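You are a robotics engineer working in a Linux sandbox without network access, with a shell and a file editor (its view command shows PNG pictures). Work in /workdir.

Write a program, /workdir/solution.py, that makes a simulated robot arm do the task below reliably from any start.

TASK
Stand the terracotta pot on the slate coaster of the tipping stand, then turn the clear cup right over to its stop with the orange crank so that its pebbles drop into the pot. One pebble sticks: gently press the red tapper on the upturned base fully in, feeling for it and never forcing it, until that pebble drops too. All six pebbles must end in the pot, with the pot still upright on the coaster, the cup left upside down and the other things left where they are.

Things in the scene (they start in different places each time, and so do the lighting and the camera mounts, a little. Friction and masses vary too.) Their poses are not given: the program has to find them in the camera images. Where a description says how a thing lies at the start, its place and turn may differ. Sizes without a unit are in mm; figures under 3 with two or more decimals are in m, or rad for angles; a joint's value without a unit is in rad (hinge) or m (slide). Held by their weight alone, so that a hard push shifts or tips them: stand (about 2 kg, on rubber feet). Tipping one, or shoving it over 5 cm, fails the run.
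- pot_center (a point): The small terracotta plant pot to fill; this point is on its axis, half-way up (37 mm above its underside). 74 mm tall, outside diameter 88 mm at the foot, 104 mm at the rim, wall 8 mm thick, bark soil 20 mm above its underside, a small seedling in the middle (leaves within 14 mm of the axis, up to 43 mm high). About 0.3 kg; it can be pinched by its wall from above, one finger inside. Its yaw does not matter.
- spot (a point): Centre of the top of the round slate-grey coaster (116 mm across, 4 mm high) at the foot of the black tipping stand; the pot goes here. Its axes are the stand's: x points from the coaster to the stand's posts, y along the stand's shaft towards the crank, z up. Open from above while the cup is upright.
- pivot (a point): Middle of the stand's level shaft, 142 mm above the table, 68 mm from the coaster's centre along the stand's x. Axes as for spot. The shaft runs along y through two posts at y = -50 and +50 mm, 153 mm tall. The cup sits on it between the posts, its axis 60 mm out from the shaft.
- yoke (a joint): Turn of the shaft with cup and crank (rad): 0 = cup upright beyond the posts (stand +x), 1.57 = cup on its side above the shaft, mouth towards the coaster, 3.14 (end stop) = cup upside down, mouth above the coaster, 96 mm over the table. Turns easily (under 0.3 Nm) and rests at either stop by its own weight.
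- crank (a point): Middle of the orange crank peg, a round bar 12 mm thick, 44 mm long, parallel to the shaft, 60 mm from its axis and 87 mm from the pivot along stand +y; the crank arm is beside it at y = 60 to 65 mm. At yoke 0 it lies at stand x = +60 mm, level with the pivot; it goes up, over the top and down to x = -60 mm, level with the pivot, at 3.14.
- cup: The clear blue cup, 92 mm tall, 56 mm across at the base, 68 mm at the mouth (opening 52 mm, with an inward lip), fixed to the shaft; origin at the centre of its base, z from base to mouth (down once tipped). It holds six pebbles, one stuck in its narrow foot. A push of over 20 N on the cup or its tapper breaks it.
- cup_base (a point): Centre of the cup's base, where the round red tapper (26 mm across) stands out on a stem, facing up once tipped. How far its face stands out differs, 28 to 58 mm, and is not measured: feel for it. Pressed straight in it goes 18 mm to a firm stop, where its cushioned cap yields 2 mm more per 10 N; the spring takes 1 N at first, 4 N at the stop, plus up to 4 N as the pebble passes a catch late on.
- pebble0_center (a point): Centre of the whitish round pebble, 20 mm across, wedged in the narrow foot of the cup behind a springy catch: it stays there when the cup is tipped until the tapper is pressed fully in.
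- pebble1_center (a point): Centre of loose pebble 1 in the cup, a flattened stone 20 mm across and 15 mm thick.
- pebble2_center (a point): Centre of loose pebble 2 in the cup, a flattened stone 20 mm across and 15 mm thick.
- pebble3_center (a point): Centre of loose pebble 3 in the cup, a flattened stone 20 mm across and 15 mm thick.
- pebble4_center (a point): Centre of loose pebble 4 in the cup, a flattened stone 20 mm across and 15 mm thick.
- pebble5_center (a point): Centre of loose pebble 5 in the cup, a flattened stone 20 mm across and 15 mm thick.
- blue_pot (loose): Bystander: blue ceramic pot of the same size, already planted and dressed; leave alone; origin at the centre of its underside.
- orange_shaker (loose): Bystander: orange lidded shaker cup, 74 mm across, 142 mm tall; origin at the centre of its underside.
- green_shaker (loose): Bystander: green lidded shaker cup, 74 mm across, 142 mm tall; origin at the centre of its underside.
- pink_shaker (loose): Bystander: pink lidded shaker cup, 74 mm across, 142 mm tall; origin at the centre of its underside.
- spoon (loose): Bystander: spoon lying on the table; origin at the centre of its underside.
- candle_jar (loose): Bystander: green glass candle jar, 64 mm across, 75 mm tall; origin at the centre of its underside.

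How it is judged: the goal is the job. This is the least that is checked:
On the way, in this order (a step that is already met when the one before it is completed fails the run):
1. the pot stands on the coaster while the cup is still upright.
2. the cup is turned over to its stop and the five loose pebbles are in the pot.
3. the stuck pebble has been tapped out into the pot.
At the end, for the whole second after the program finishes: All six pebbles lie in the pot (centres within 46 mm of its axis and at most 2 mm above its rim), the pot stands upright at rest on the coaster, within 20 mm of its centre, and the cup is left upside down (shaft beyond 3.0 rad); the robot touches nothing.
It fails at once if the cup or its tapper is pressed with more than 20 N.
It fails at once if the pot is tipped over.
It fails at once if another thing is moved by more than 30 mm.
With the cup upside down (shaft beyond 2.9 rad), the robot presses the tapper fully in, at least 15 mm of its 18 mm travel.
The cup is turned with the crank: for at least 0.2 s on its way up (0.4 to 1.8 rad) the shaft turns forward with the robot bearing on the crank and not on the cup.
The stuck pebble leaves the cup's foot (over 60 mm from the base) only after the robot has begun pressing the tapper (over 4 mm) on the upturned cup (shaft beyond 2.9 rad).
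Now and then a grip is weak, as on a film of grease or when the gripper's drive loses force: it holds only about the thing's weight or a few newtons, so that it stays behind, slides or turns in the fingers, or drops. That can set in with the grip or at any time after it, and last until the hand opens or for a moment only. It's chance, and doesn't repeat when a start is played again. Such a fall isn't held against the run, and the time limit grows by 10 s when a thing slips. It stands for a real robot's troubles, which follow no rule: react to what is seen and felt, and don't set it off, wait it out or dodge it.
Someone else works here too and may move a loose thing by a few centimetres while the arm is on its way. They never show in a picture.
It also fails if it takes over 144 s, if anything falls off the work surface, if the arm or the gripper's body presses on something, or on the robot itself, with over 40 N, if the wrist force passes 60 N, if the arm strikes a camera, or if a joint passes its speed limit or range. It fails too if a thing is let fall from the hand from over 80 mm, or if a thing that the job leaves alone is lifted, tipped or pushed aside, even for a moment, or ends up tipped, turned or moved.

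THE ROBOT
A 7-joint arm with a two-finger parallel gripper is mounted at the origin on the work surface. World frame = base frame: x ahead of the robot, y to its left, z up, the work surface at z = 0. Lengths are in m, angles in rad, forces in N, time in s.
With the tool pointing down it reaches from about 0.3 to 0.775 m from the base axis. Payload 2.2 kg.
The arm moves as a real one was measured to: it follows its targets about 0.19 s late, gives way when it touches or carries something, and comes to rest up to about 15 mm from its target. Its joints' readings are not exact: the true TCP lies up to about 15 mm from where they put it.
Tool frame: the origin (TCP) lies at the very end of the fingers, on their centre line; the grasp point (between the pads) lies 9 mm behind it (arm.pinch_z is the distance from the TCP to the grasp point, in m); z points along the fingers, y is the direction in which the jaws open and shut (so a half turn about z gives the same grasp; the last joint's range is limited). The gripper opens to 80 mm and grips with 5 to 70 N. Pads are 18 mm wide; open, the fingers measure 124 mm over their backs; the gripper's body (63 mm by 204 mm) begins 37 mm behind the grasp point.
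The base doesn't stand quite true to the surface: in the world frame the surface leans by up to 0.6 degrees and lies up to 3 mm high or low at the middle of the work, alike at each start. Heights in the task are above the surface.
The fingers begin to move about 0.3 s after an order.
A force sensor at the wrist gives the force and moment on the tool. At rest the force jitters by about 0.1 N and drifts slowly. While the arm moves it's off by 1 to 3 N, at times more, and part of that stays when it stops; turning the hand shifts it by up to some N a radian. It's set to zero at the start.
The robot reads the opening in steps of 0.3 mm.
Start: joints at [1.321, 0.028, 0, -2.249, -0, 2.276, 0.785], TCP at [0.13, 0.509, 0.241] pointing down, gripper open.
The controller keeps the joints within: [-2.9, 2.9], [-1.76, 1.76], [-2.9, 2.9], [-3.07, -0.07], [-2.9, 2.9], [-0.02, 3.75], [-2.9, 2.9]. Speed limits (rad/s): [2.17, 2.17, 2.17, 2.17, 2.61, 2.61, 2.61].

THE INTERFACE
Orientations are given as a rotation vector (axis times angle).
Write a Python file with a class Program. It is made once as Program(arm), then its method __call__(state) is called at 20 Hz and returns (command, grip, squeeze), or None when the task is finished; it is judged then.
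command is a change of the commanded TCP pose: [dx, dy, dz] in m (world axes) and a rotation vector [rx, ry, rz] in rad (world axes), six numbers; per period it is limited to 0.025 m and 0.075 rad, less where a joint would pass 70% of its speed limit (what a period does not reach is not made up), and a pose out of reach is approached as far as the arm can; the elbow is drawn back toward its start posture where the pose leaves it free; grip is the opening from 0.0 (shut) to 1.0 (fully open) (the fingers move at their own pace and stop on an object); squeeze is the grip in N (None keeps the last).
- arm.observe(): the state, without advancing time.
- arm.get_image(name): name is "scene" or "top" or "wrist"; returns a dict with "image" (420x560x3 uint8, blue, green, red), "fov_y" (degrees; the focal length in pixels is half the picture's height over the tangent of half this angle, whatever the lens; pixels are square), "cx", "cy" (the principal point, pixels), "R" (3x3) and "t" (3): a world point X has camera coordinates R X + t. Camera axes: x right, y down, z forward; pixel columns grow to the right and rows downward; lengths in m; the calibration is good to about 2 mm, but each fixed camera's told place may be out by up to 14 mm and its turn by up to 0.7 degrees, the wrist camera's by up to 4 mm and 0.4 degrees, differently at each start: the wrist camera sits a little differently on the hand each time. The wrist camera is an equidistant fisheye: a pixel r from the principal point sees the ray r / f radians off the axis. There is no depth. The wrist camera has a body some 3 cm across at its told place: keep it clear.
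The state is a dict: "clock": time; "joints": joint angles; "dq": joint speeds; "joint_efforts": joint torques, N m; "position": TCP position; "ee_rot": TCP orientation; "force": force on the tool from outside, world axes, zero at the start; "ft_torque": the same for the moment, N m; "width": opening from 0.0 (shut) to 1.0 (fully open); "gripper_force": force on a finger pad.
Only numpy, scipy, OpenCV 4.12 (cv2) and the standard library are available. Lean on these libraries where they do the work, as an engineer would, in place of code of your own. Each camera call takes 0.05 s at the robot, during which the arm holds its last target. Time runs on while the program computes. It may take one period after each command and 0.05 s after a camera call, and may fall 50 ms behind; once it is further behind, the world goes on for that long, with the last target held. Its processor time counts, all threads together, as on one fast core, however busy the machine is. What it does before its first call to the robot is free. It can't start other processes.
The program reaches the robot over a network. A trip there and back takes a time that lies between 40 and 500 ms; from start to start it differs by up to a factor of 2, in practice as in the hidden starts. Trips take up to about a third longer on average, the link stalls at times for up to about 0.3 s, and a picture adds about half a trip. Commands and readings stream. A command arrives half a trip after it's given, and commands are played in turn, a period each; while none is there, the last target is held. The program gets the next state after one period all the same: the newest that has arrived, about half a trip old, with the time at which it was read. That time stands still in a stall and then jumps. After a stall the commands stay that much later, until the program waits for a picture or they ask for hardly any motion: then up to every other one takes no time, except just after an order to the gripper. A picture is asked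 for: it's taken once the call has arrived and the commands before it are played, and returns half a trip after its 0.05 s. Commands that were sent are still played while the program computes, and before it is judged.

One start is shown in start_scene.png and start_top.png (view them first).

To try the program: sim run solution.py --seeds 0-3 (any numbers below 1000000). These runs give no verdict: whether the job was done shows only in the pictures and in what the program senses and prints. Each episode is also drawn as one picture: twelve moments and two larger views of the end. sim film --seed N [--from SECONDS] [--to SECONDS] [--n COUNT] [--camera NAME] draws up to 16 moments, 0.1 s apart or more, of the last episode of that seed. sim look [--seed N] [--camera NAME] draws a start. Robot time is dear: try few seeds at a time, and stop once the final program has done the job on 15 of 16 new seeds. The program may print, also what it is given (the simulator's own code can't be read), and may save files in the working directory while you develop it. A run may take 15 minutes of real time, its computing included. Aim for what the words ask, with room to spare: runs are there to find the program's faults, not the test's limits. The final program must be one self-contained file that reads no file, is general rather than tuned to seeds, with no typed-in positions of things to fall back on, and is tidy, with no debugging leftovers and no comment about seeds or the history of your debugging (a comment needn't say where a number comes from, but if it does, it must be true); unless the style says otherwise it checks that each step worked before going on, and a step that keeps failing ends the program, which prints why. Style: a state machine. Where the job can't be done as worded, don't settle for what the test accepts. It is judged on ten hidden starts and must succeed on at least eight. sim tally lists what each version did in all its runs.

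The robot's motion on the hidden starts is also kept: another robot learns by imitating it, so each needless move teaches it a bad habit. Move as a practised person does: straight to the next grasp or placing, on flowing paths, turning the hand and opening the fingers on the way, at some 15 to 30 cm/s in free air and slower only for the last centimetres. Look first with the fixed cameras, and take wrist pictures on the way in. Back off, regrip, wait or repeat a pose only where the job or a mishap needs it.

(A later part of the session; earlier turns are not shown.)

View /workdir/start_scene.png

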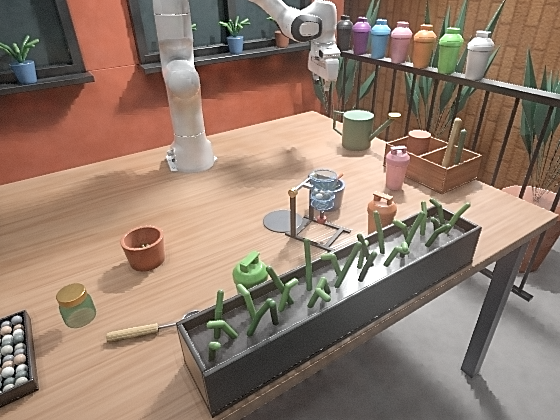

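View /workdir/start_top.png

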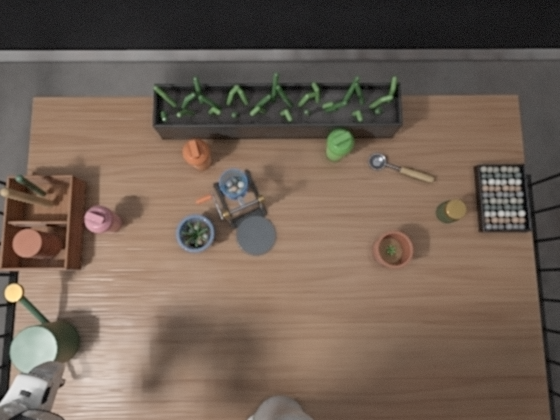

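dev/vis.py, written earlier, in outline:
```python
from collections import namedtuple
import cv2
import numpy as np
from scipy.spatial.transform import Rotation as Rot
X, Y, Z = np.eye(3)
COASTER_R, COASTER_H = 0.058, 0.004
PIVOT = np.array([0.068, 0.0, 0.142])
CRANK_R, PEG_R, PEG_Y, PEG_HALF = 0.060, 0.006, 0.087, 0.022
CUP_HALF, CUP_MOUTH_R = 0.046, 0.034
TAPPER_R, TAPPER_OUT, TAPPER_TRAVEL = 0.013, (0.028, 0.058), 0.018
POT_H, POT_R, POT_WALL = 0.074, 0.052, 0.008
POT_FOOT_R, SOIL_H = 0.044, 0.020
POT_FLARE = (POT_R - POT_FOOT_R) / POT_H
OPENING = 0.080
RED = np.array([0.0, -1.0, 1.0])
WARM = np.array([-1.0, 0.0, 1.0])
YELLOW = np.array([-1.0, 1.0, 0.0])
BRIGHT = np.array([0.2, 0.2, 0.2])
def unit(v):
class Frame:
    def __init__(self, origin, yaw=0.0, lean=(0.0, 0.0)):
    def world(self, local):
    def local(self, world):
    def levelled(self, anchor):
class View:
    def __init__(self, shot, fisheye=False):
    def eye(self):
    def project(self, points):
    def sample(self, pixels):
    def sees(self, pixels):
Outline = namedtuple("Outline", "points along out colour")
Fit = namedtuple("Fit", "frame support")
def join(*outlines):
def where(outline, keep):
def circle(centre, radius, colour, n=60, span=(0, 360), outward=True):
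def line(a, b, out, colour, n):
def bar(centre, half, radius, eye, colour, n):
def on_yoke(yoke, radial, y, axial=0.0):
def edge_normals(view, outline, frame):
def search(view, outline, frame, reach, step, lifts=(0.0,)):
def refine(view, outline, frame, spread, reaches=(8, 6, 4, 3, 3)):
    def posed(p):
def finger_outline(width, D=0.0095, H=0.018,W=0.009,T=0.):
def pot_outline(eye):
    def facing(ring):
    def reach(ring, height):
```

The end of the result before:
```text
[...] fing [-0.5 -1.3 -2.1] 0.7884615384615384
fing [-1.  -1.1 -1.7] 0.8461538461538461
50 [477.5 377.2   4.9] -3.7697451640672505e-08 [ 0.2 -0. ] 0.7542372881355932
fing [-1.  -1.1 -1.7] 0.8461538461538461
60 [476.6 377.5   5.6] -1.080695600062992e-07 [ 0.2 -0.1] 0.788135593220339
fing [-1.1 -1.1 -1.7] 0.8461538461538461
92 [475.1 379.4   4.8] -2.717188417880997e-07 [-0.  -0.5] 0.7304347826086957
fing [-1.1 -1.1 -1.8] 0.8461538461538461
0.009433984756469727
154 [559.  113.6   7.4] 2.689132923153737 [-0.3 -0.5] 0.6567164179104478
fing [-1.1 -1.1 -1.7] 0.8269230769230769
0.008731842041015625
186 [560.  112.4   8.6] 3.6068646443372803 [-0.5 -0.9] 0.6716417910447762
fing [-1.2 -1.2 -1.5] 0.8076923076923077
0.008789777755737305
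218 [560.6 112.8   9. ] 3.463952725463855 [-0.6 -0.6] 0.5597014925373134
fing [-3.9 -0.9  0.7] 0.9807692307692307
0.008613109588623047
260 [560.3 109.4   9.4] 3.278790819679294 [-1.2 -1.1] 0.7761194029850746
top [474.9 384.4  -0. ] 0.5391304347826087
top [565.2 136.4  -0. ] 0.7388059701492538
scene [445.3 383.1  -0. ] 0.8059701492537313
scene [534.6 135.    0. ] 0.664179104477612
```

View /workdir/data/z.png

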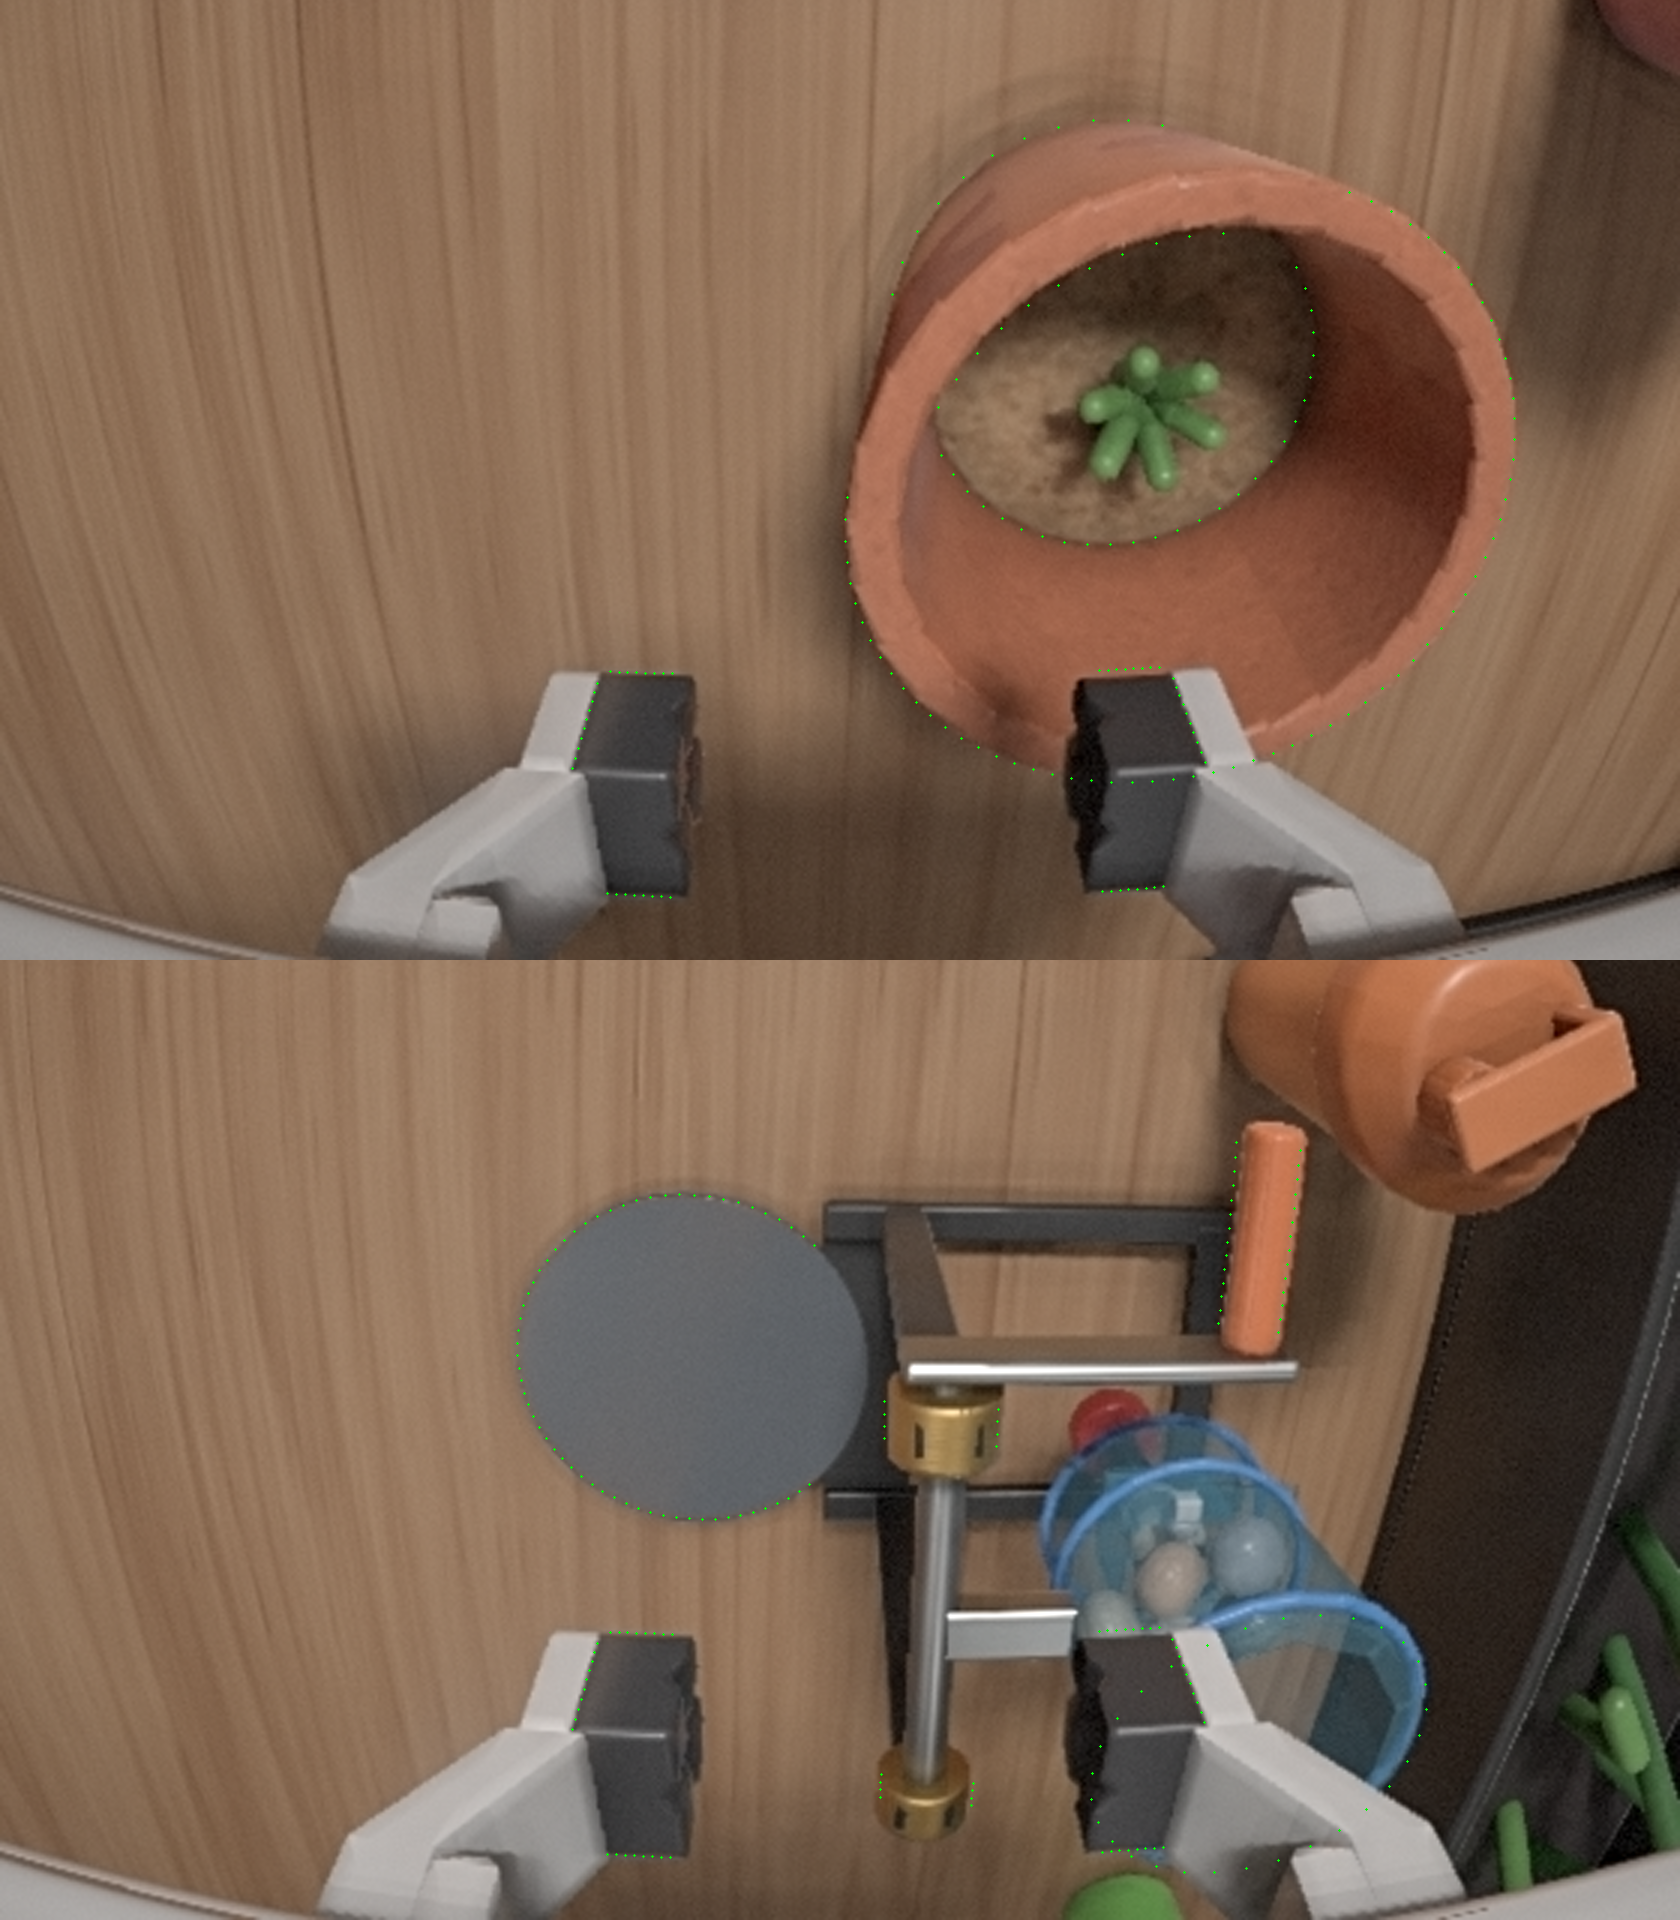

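```bash
cd /workdir; cat > dev/a5.py <<'E'
import sys; sys.path.insert(0,'dev')
from vis import *
import pickle,glob,time
np.set_printoptions(precision=1,suppress=True,linewidth=220)
log,shots=pickle.load(open(sorted(glob.glob('data/exp_*'))[-1],'rb'))
def draw(im,v,o,f,k=2,c=(0,255,0)):
    for p in v.project(f.world(o.points)): cv2.circle(im,tuple(((p+.5)*k-.5).round().astype(int).tolist()),1,c,-1)
ims=[]
for i in (3,5,6,7,9,0):
    s=shots[i]; v=View(s,s['name']=='wrist'); im=cv2.resize(s['image'],None,fx=1.5,fy=1.5,interpolation=cv2.INTER_CUBIC)
    g=Frame([.476,.378,.005]); draw(im,v,pot_outline(g.local(v.eye)),g,1.5)
    g=Frame([.560,.113,.008],.06); draw(im,v,stand_outline(g.local(v.eye)),g,1.5); ims.append(im)
    print(np.degrees(s['state']['joints']))
cv2.imwrite('data/z.png',np.vstack([np.hstack(ims[i:i+2]) for i in (0,2,4)]))
E
python3 dev/a5.py
```

View /workdir/data/z.png

```text
[  50.    12.1   -8.4 -121.4    1.3  133.1   -5.8]
[  24.8    4.7  -10.1 -125.4    1.3  129.7  -32.5]
[  21.9   18.    -5.  -105.3    1.3  124.4  -31.5]
[ 20.5  37.9  -2.5 -79.6   1.3 118.5 -30. ]
[  16.     8.3   -2.5 -106.7    1.1  115.7  -33.1]
[  75.7    1.5   -0.1 -128.8   -0.   130.4   45. ]
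```

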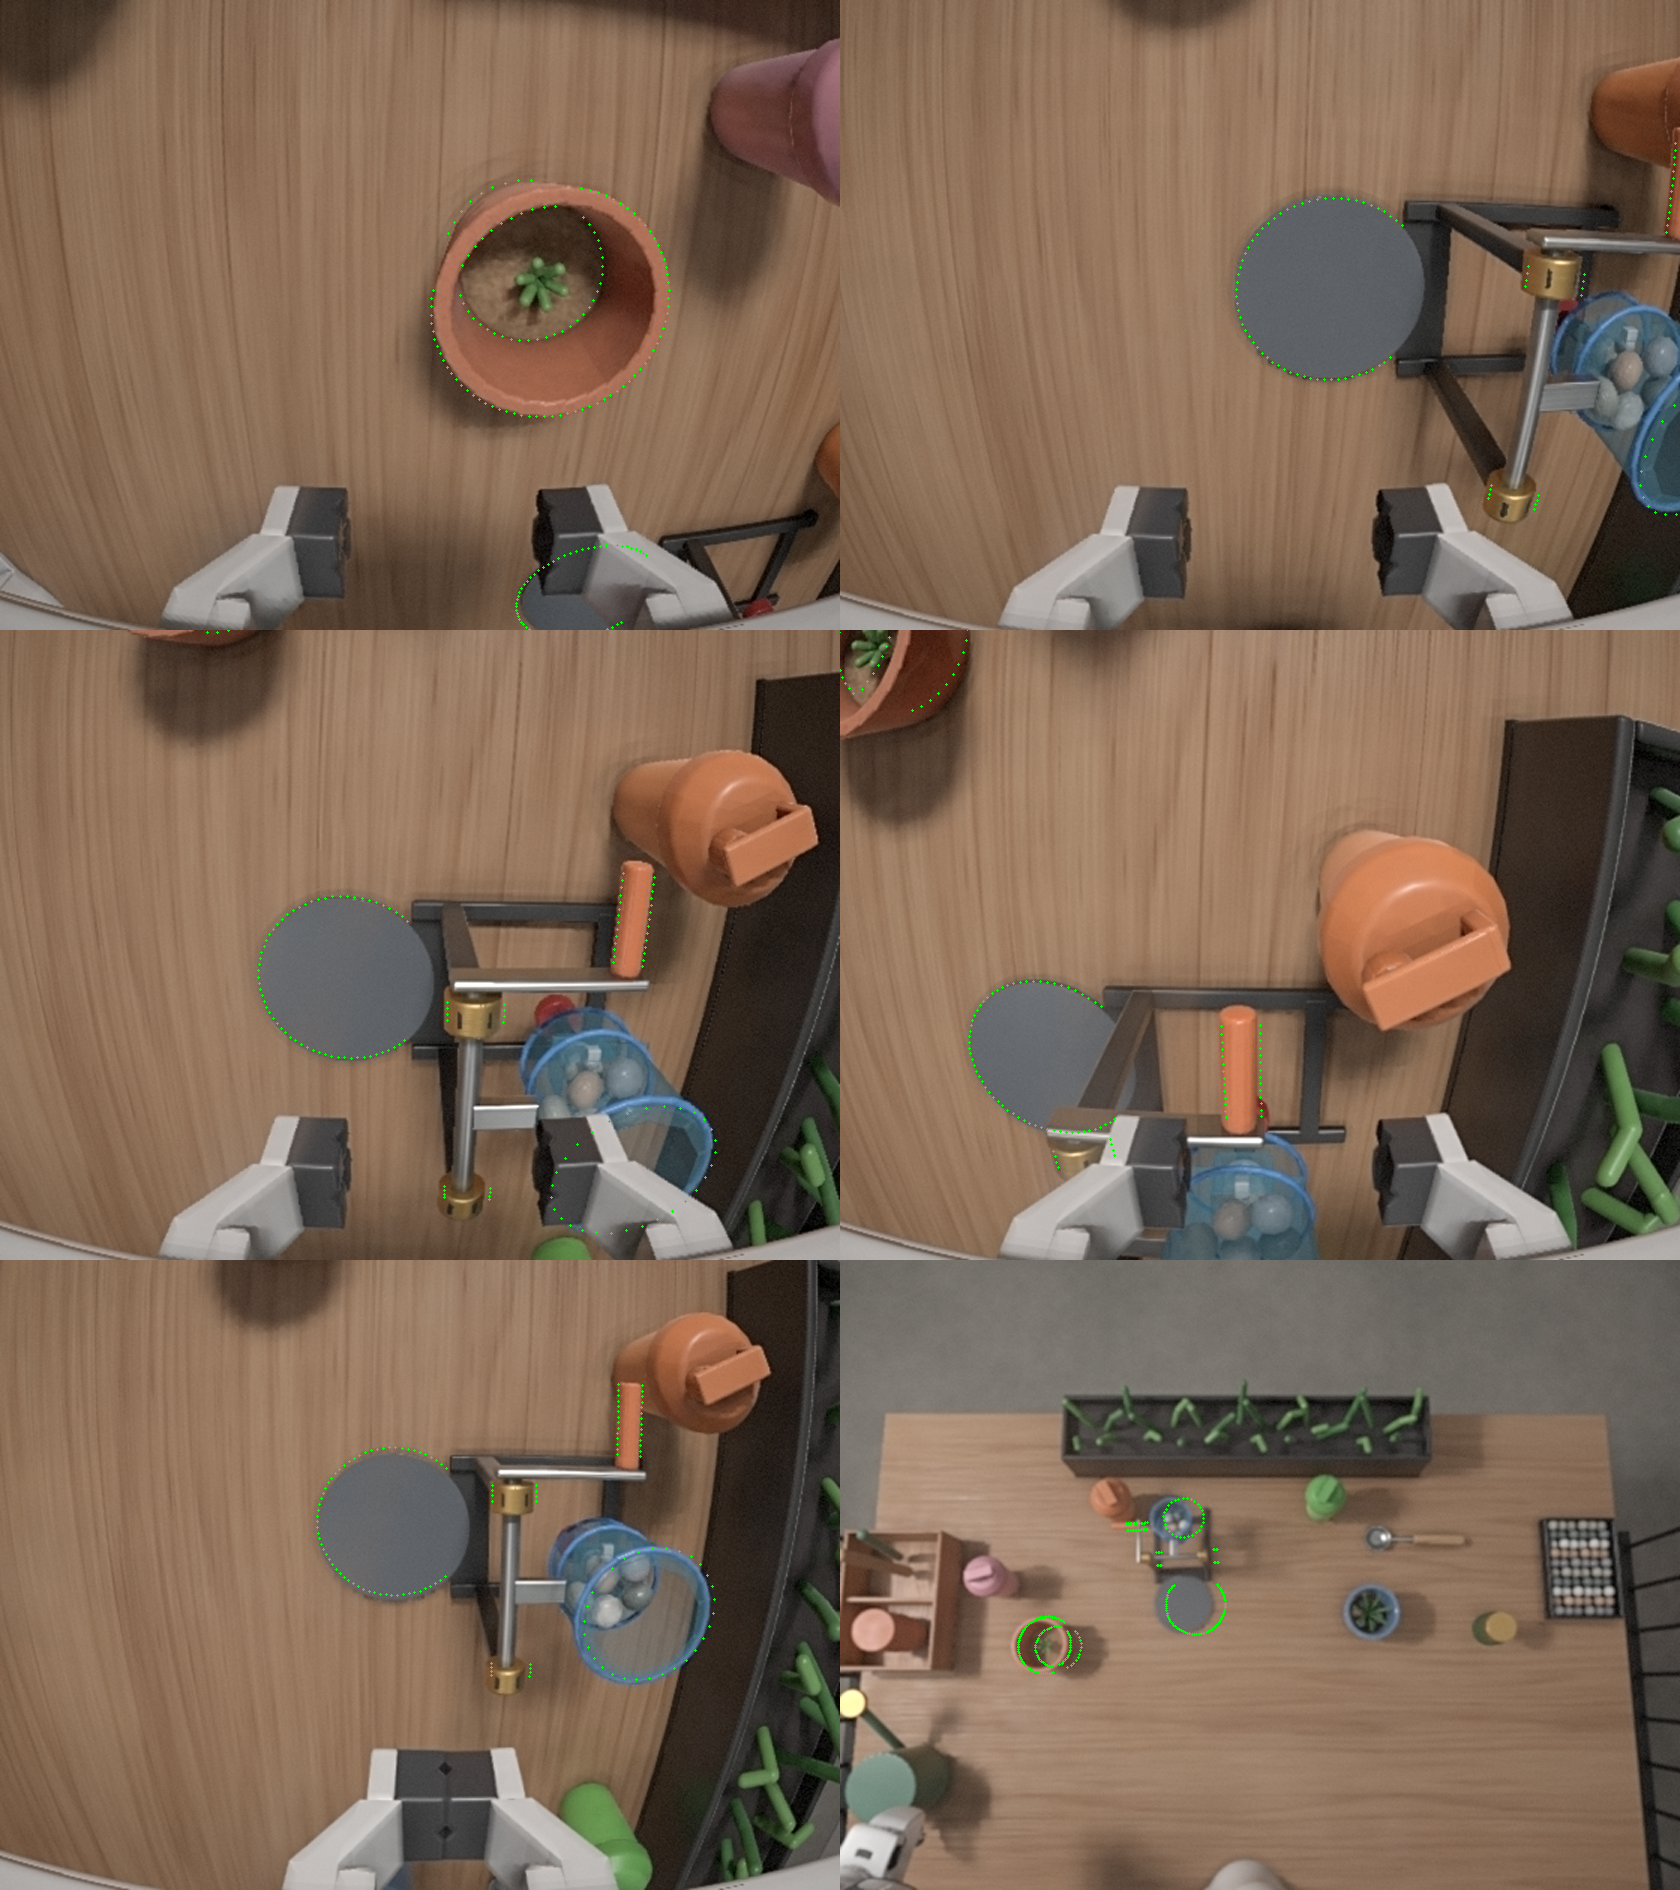

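```bash
cd /workdir; cat > dev/a6.py <<'E'
import sys; sys.path.insert(0,'dev')
from vis import *
import pickle,glob,time
log,shots=pickle.load(open(sorted(glob.glob('data/exp_*'))[-1],'rb'))
ims=[]
for i in (5,6,7):
    s=shots[i]; v=View(s,True)
    g=Frame([.560,.113,.008],.06); g=refine(v,stand_outline(g.local(v.eye)),g,[.02,.02,.02,.1,.01,.01]).frame
    k=4; im=cv2.resize(s['image'],None,fx=k,fy=k,interpolation=cv2.INTER_CUBIC)
    def box(lo,hi):
        c=np.array([[(lo,hi)[(j>>a)&1][a] for a in range(3)] for j in range(8)])/1000
        for a in range(8):
            for b in (1,2,4):
                if not a&b:
                    for p in v.project(g.world(np.linspace(c[a],c[a|b],max(3,int(np.linalg.norm(c[a]-c[a|b])/.004))))): cv2.circle(im,tuple(((p+.5)*k-.5).round().astype(int).tolist()),1,(0,255,0),-1)
    box((45,44,0),(180,56,8)); box((45,-56,0),(180,-44,8)); box((62,44,8),(74,56,135)); box((60,60,135),(135,65,149))
    u=v.project(g.world([.1,.03,.03])).astype(int); u[0]=min(u[0],440)
    ims.append(im[(u[1]-60)*k:(u[1]+80)*k,(u[0]-120)*k:(u[0]+120)*k])
cv2.imwrite('data/z.png',np.vstack(ims))
E
python3 dev/a6.py
```

View /workdir/data/z.png

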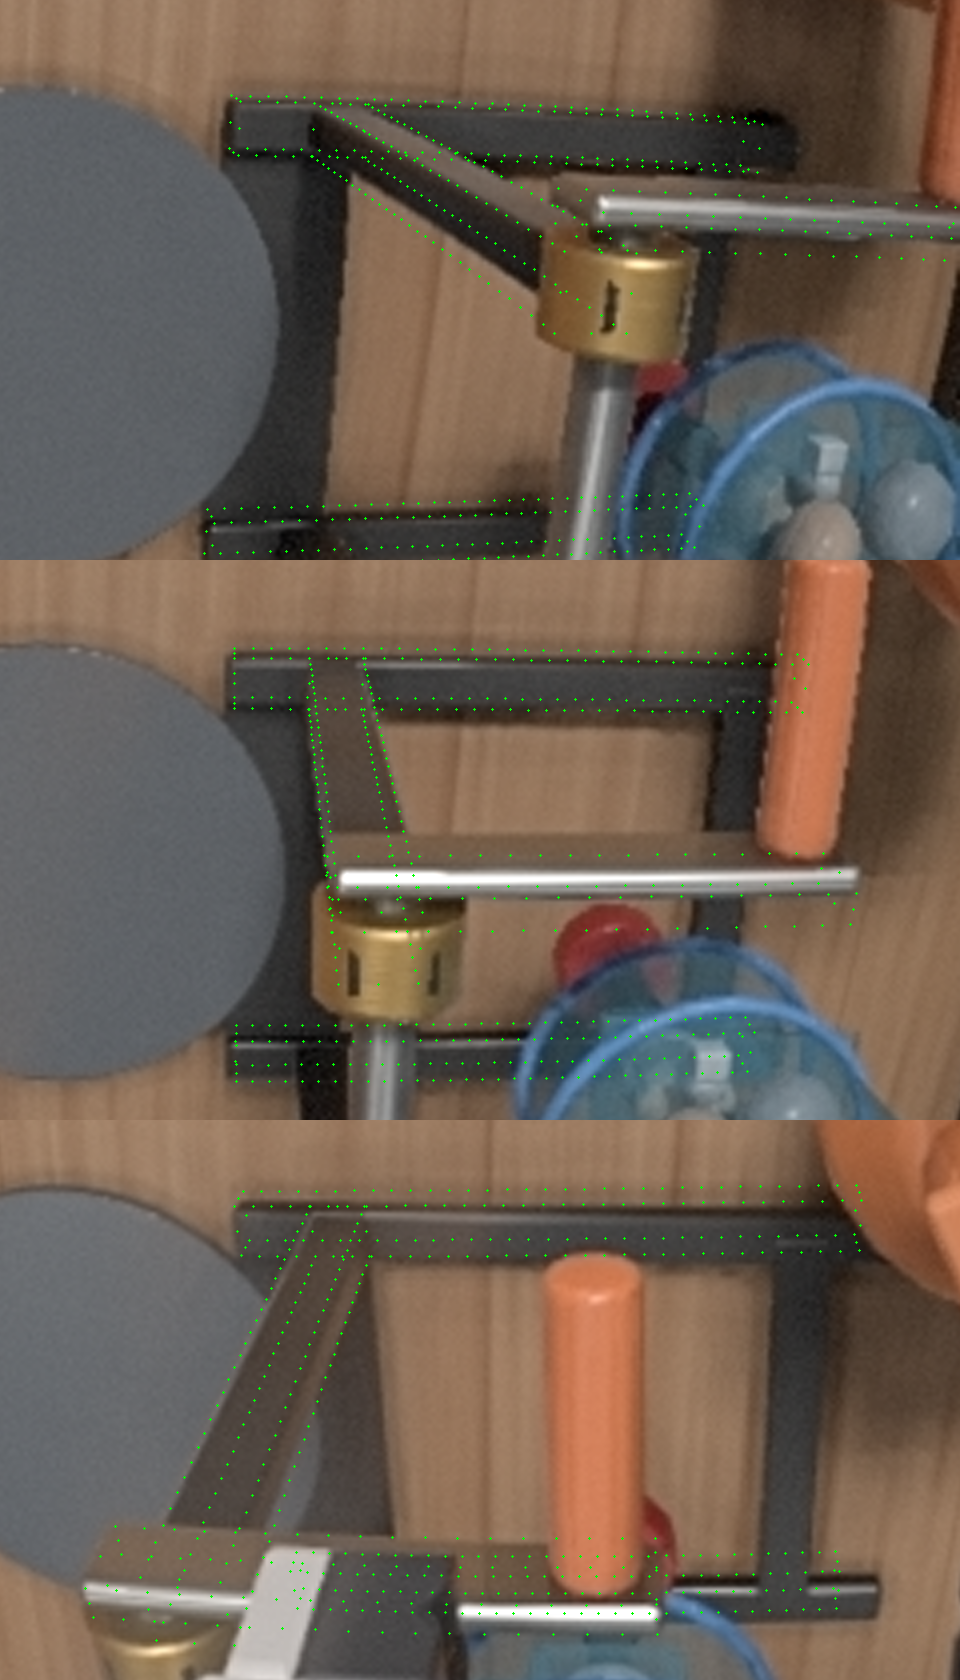

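```bash
cd /workdir; cat > dev/a7.py <<'E'
import sys; sys.path.insert(0,'dev')
from vis import *
import pickle,glob,time
np.set_printoptions(precision=1,suppress=True,linewidth=220)
log,shots=pickle.load(open(sorted(glob.glob('data/exp_*'))[-1],'rb'))
s0=shots[1]; st=s0['state']; Rh=Rot.from_rotvec(st['ee_rot']).as_matrix()
Rc=s0['R']@Rh; tc=s0['t']+s0['R']@st['position']
def fo(width, D=0.0093, H=0.016,W=0.0085,T=0.):
    parts = []
    for side in (Y, -Y):
        inner, seam = side * (width / 2 + 0.003), side * (width / 2 + D)
        front = W * X
        parts += [line(front + seam - 0.002 * Z, front + seam - 0.014 * Z, side, -BRIGHT, 12),
                  line(front + inner+T*Z, front + seam + 0.003 * side+T*Z, Z, -WARM, 8),
                  line(-front + inner - H * Z, -front + seam - 0.001 * side - H * Z, -X, -WARM, 8)]
    return join(*parts)
V=[View(dict(s0,image=cv2.imread('data/looks/wrist_%d.png'%s),R=Rc,t=tc),True) for s in range(3,27)]
def fing(v,w,**k):
    o=fo(w,**k); f=search(v,o,Frame([0,0,0]),.005,.001,(-.003,0,.003)); return refine(v,o,f,[.003,.003,.003,.005,.005,.005],(4,3,3,3))
for k in [dict(H=h,T=t,D=d) for h in (.015,.016,.017) for t in (0,-.001) for d in (.0093,.0098)]:
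  r=[]
  for v in V:
    f=fing(v,.08,**k); r.append(np.r_[f.frame.origin*1000,f.support*100])
  print(k,np.mean(r,0),np.std(r,0),np.min(r,0),np.max(r,0),[fing(View(dict(shots[i],R=Rc,t=tc),True),shots[i]['state']['width']*.08,**k).frame.origin*1000 for i in (1,3,9)])
E
python3 dev/a7.py
```

```text
{'H': 0.015, 'T': 0, 'D': 0.0093} [ 1.   0.4 -3.5 77.4] [1.6 1.4 1.7 6.2] [-1.9 -3.  -6.2 60.7] [ 4.1  2.4  0.7 91.1] [array([ 0.2, -1.4, -2.9]), array([ 0.1, -1.2, -3.8]), array([-2. , -1. , -0.8])]
{'H': 0.015, 'T': 0, 'D': 0.0098} [ 0.3  0.5 -2.9 77.8] [1.6 1.4 1.8 5.1] [-2.7 -2.4 -5.4 67.9] [ 3.4  2.5  1.3 85.7] [array([-0.5, -1.3, -2.3]), array([-1.1, -1.1, -2.8]), array([-5.3, -0.8,  2. ])]
{'H': 0.015, 'T': -0.001, 'D': 0.0093} [ 1.   0.4 -3.4 78.6] [1.6 1.4 1.7 6.1] [-1.9 -2.4 -5.5 66.1] [ 4.1  2.8  0.6 91.1] [array([ 0.3, -1.3, -2.5]), array([ 0.1, -1.2, -3.8]), array([-1.6, -1. , -1. ])]
{'H': 0.015, 'T': -0.001, 'D': 0.0098} [ 0.4  0.5 -2.8 77.3] [1.7 1.4 1.7 6. ] [-2.6 -2.3 -5.  66.1] [ 3.5  2.9  1.2 85.7] [array([-0.4, -1.3, -2. ]), array([-1.2, -1.1, -2.2]), array([-3.8, -0.8,  0.9])]
{'H': 0.016, 'T': 0, 'D': 0.0093} [ 1.   0.4 -2.8 69. ] [1.6 1.4 1.8 9. ] [-1.9 -3.  -5.  46.4] [ 4.1  2.5  1.5 87.5] [array([ 0.3, -1.3, -3.1]), array([ 0. , -1.2, -2.8]), array([-2.2, -1. ,  0.4])]
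{'H': 0.016, 'T': 0, 'D': 0.0098} [ 0.4  0.6 -2.4 71.7] [1.7 1.5 1.8 9.8] [-2.7 -2.4 -5.1 50. ] [ 3.6  3.   2.2 87.5] [array([-0.5, -1.3, -2.4]), array([-1.2, -1.2, -1.7]), array([-5.8, -0.8,  3.4])]
{'H': 0.016, 'T': -0.001, 'D': 0.0093} [ 1.   0.4 -2.6 77.7] [1.6 1.4 1.8 7. ] [-1.9 -2.5 -5.3 58.9] [ 4.   2.4  1.7 87.5] [array([ 0.3, -1.4, -2.7]), array([ 0.1, -1.2, -2.8]), array([-2.2, -1. ,  0.4])]
{'H': 0.016, 'T': -0.001, 'D': 0.0098} [ 0.3  0.5 -1.8 78.3] [1.6 1.4 1.8 5.4] [-2.7 -2.4 -4.4 67.9] [ 3.4  2.5  2.4 87.5] [array([-0.5, -1.3, -1.4]), array([-1.2, -1.1, -1.8]), array([-5.5, -0.8,  3.3])]
{'H': 0.017, 'T': 0, 'D': 0.0093} [ 0.9  0.4 -2.5 70.2] [1.6 1.4 1.5 8.2] [-2.  -2.9 -4.2 53.6] [ 4.1  2.5  0.7 85.7] [array([ 0.2, -1.3, -2.3]), array([ 0.1, -1.2, -2.6]), array([-1.9, -1. , -0.2])]
{'H': 0.017, 'T': 0, 'D': 0.0098} [ 0.3  0.5 -1.9 70.3] [1.6 1.5 1.8 7.1] [-2.6 -2.9 -4.5 55.4] [ 3.4  2.6  2.6 83.9] [array([-0.5, -1.2, -1.7]), array([-1.2, -1.1, -0.9]), array([-5.6, -0.8,  2.9])]
{'H': 0.017, 'T': -0.001, 'D': 0.0093} [ 1.   0.4 -2.  69. ] [1.6 1.4 1.7 8.4] [-1.9 -2.9 -4.8 51.8] [ 4.   2.6  2.5 82.1] [array([ 0.3, -1.3, -2.1]), array([ 0. , -1.2, -1.9]), array([-2.2, -1. ,  1.4])]
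{'H': 0.017, 'T': -0.001, 'D': 0.0098} [ 0.2  0.5 -1.2 72.7] [1.6 1.4 1.9 8.1] [-2.7 -2.9 -4.1 58.9] [ 3.4  2.6  3.2 85.7] [array([-0.5, -1.3, -1. ]), array([-1.3, -1.1, -0.6]), array([-5.6, -0.8,  4.3])]
```

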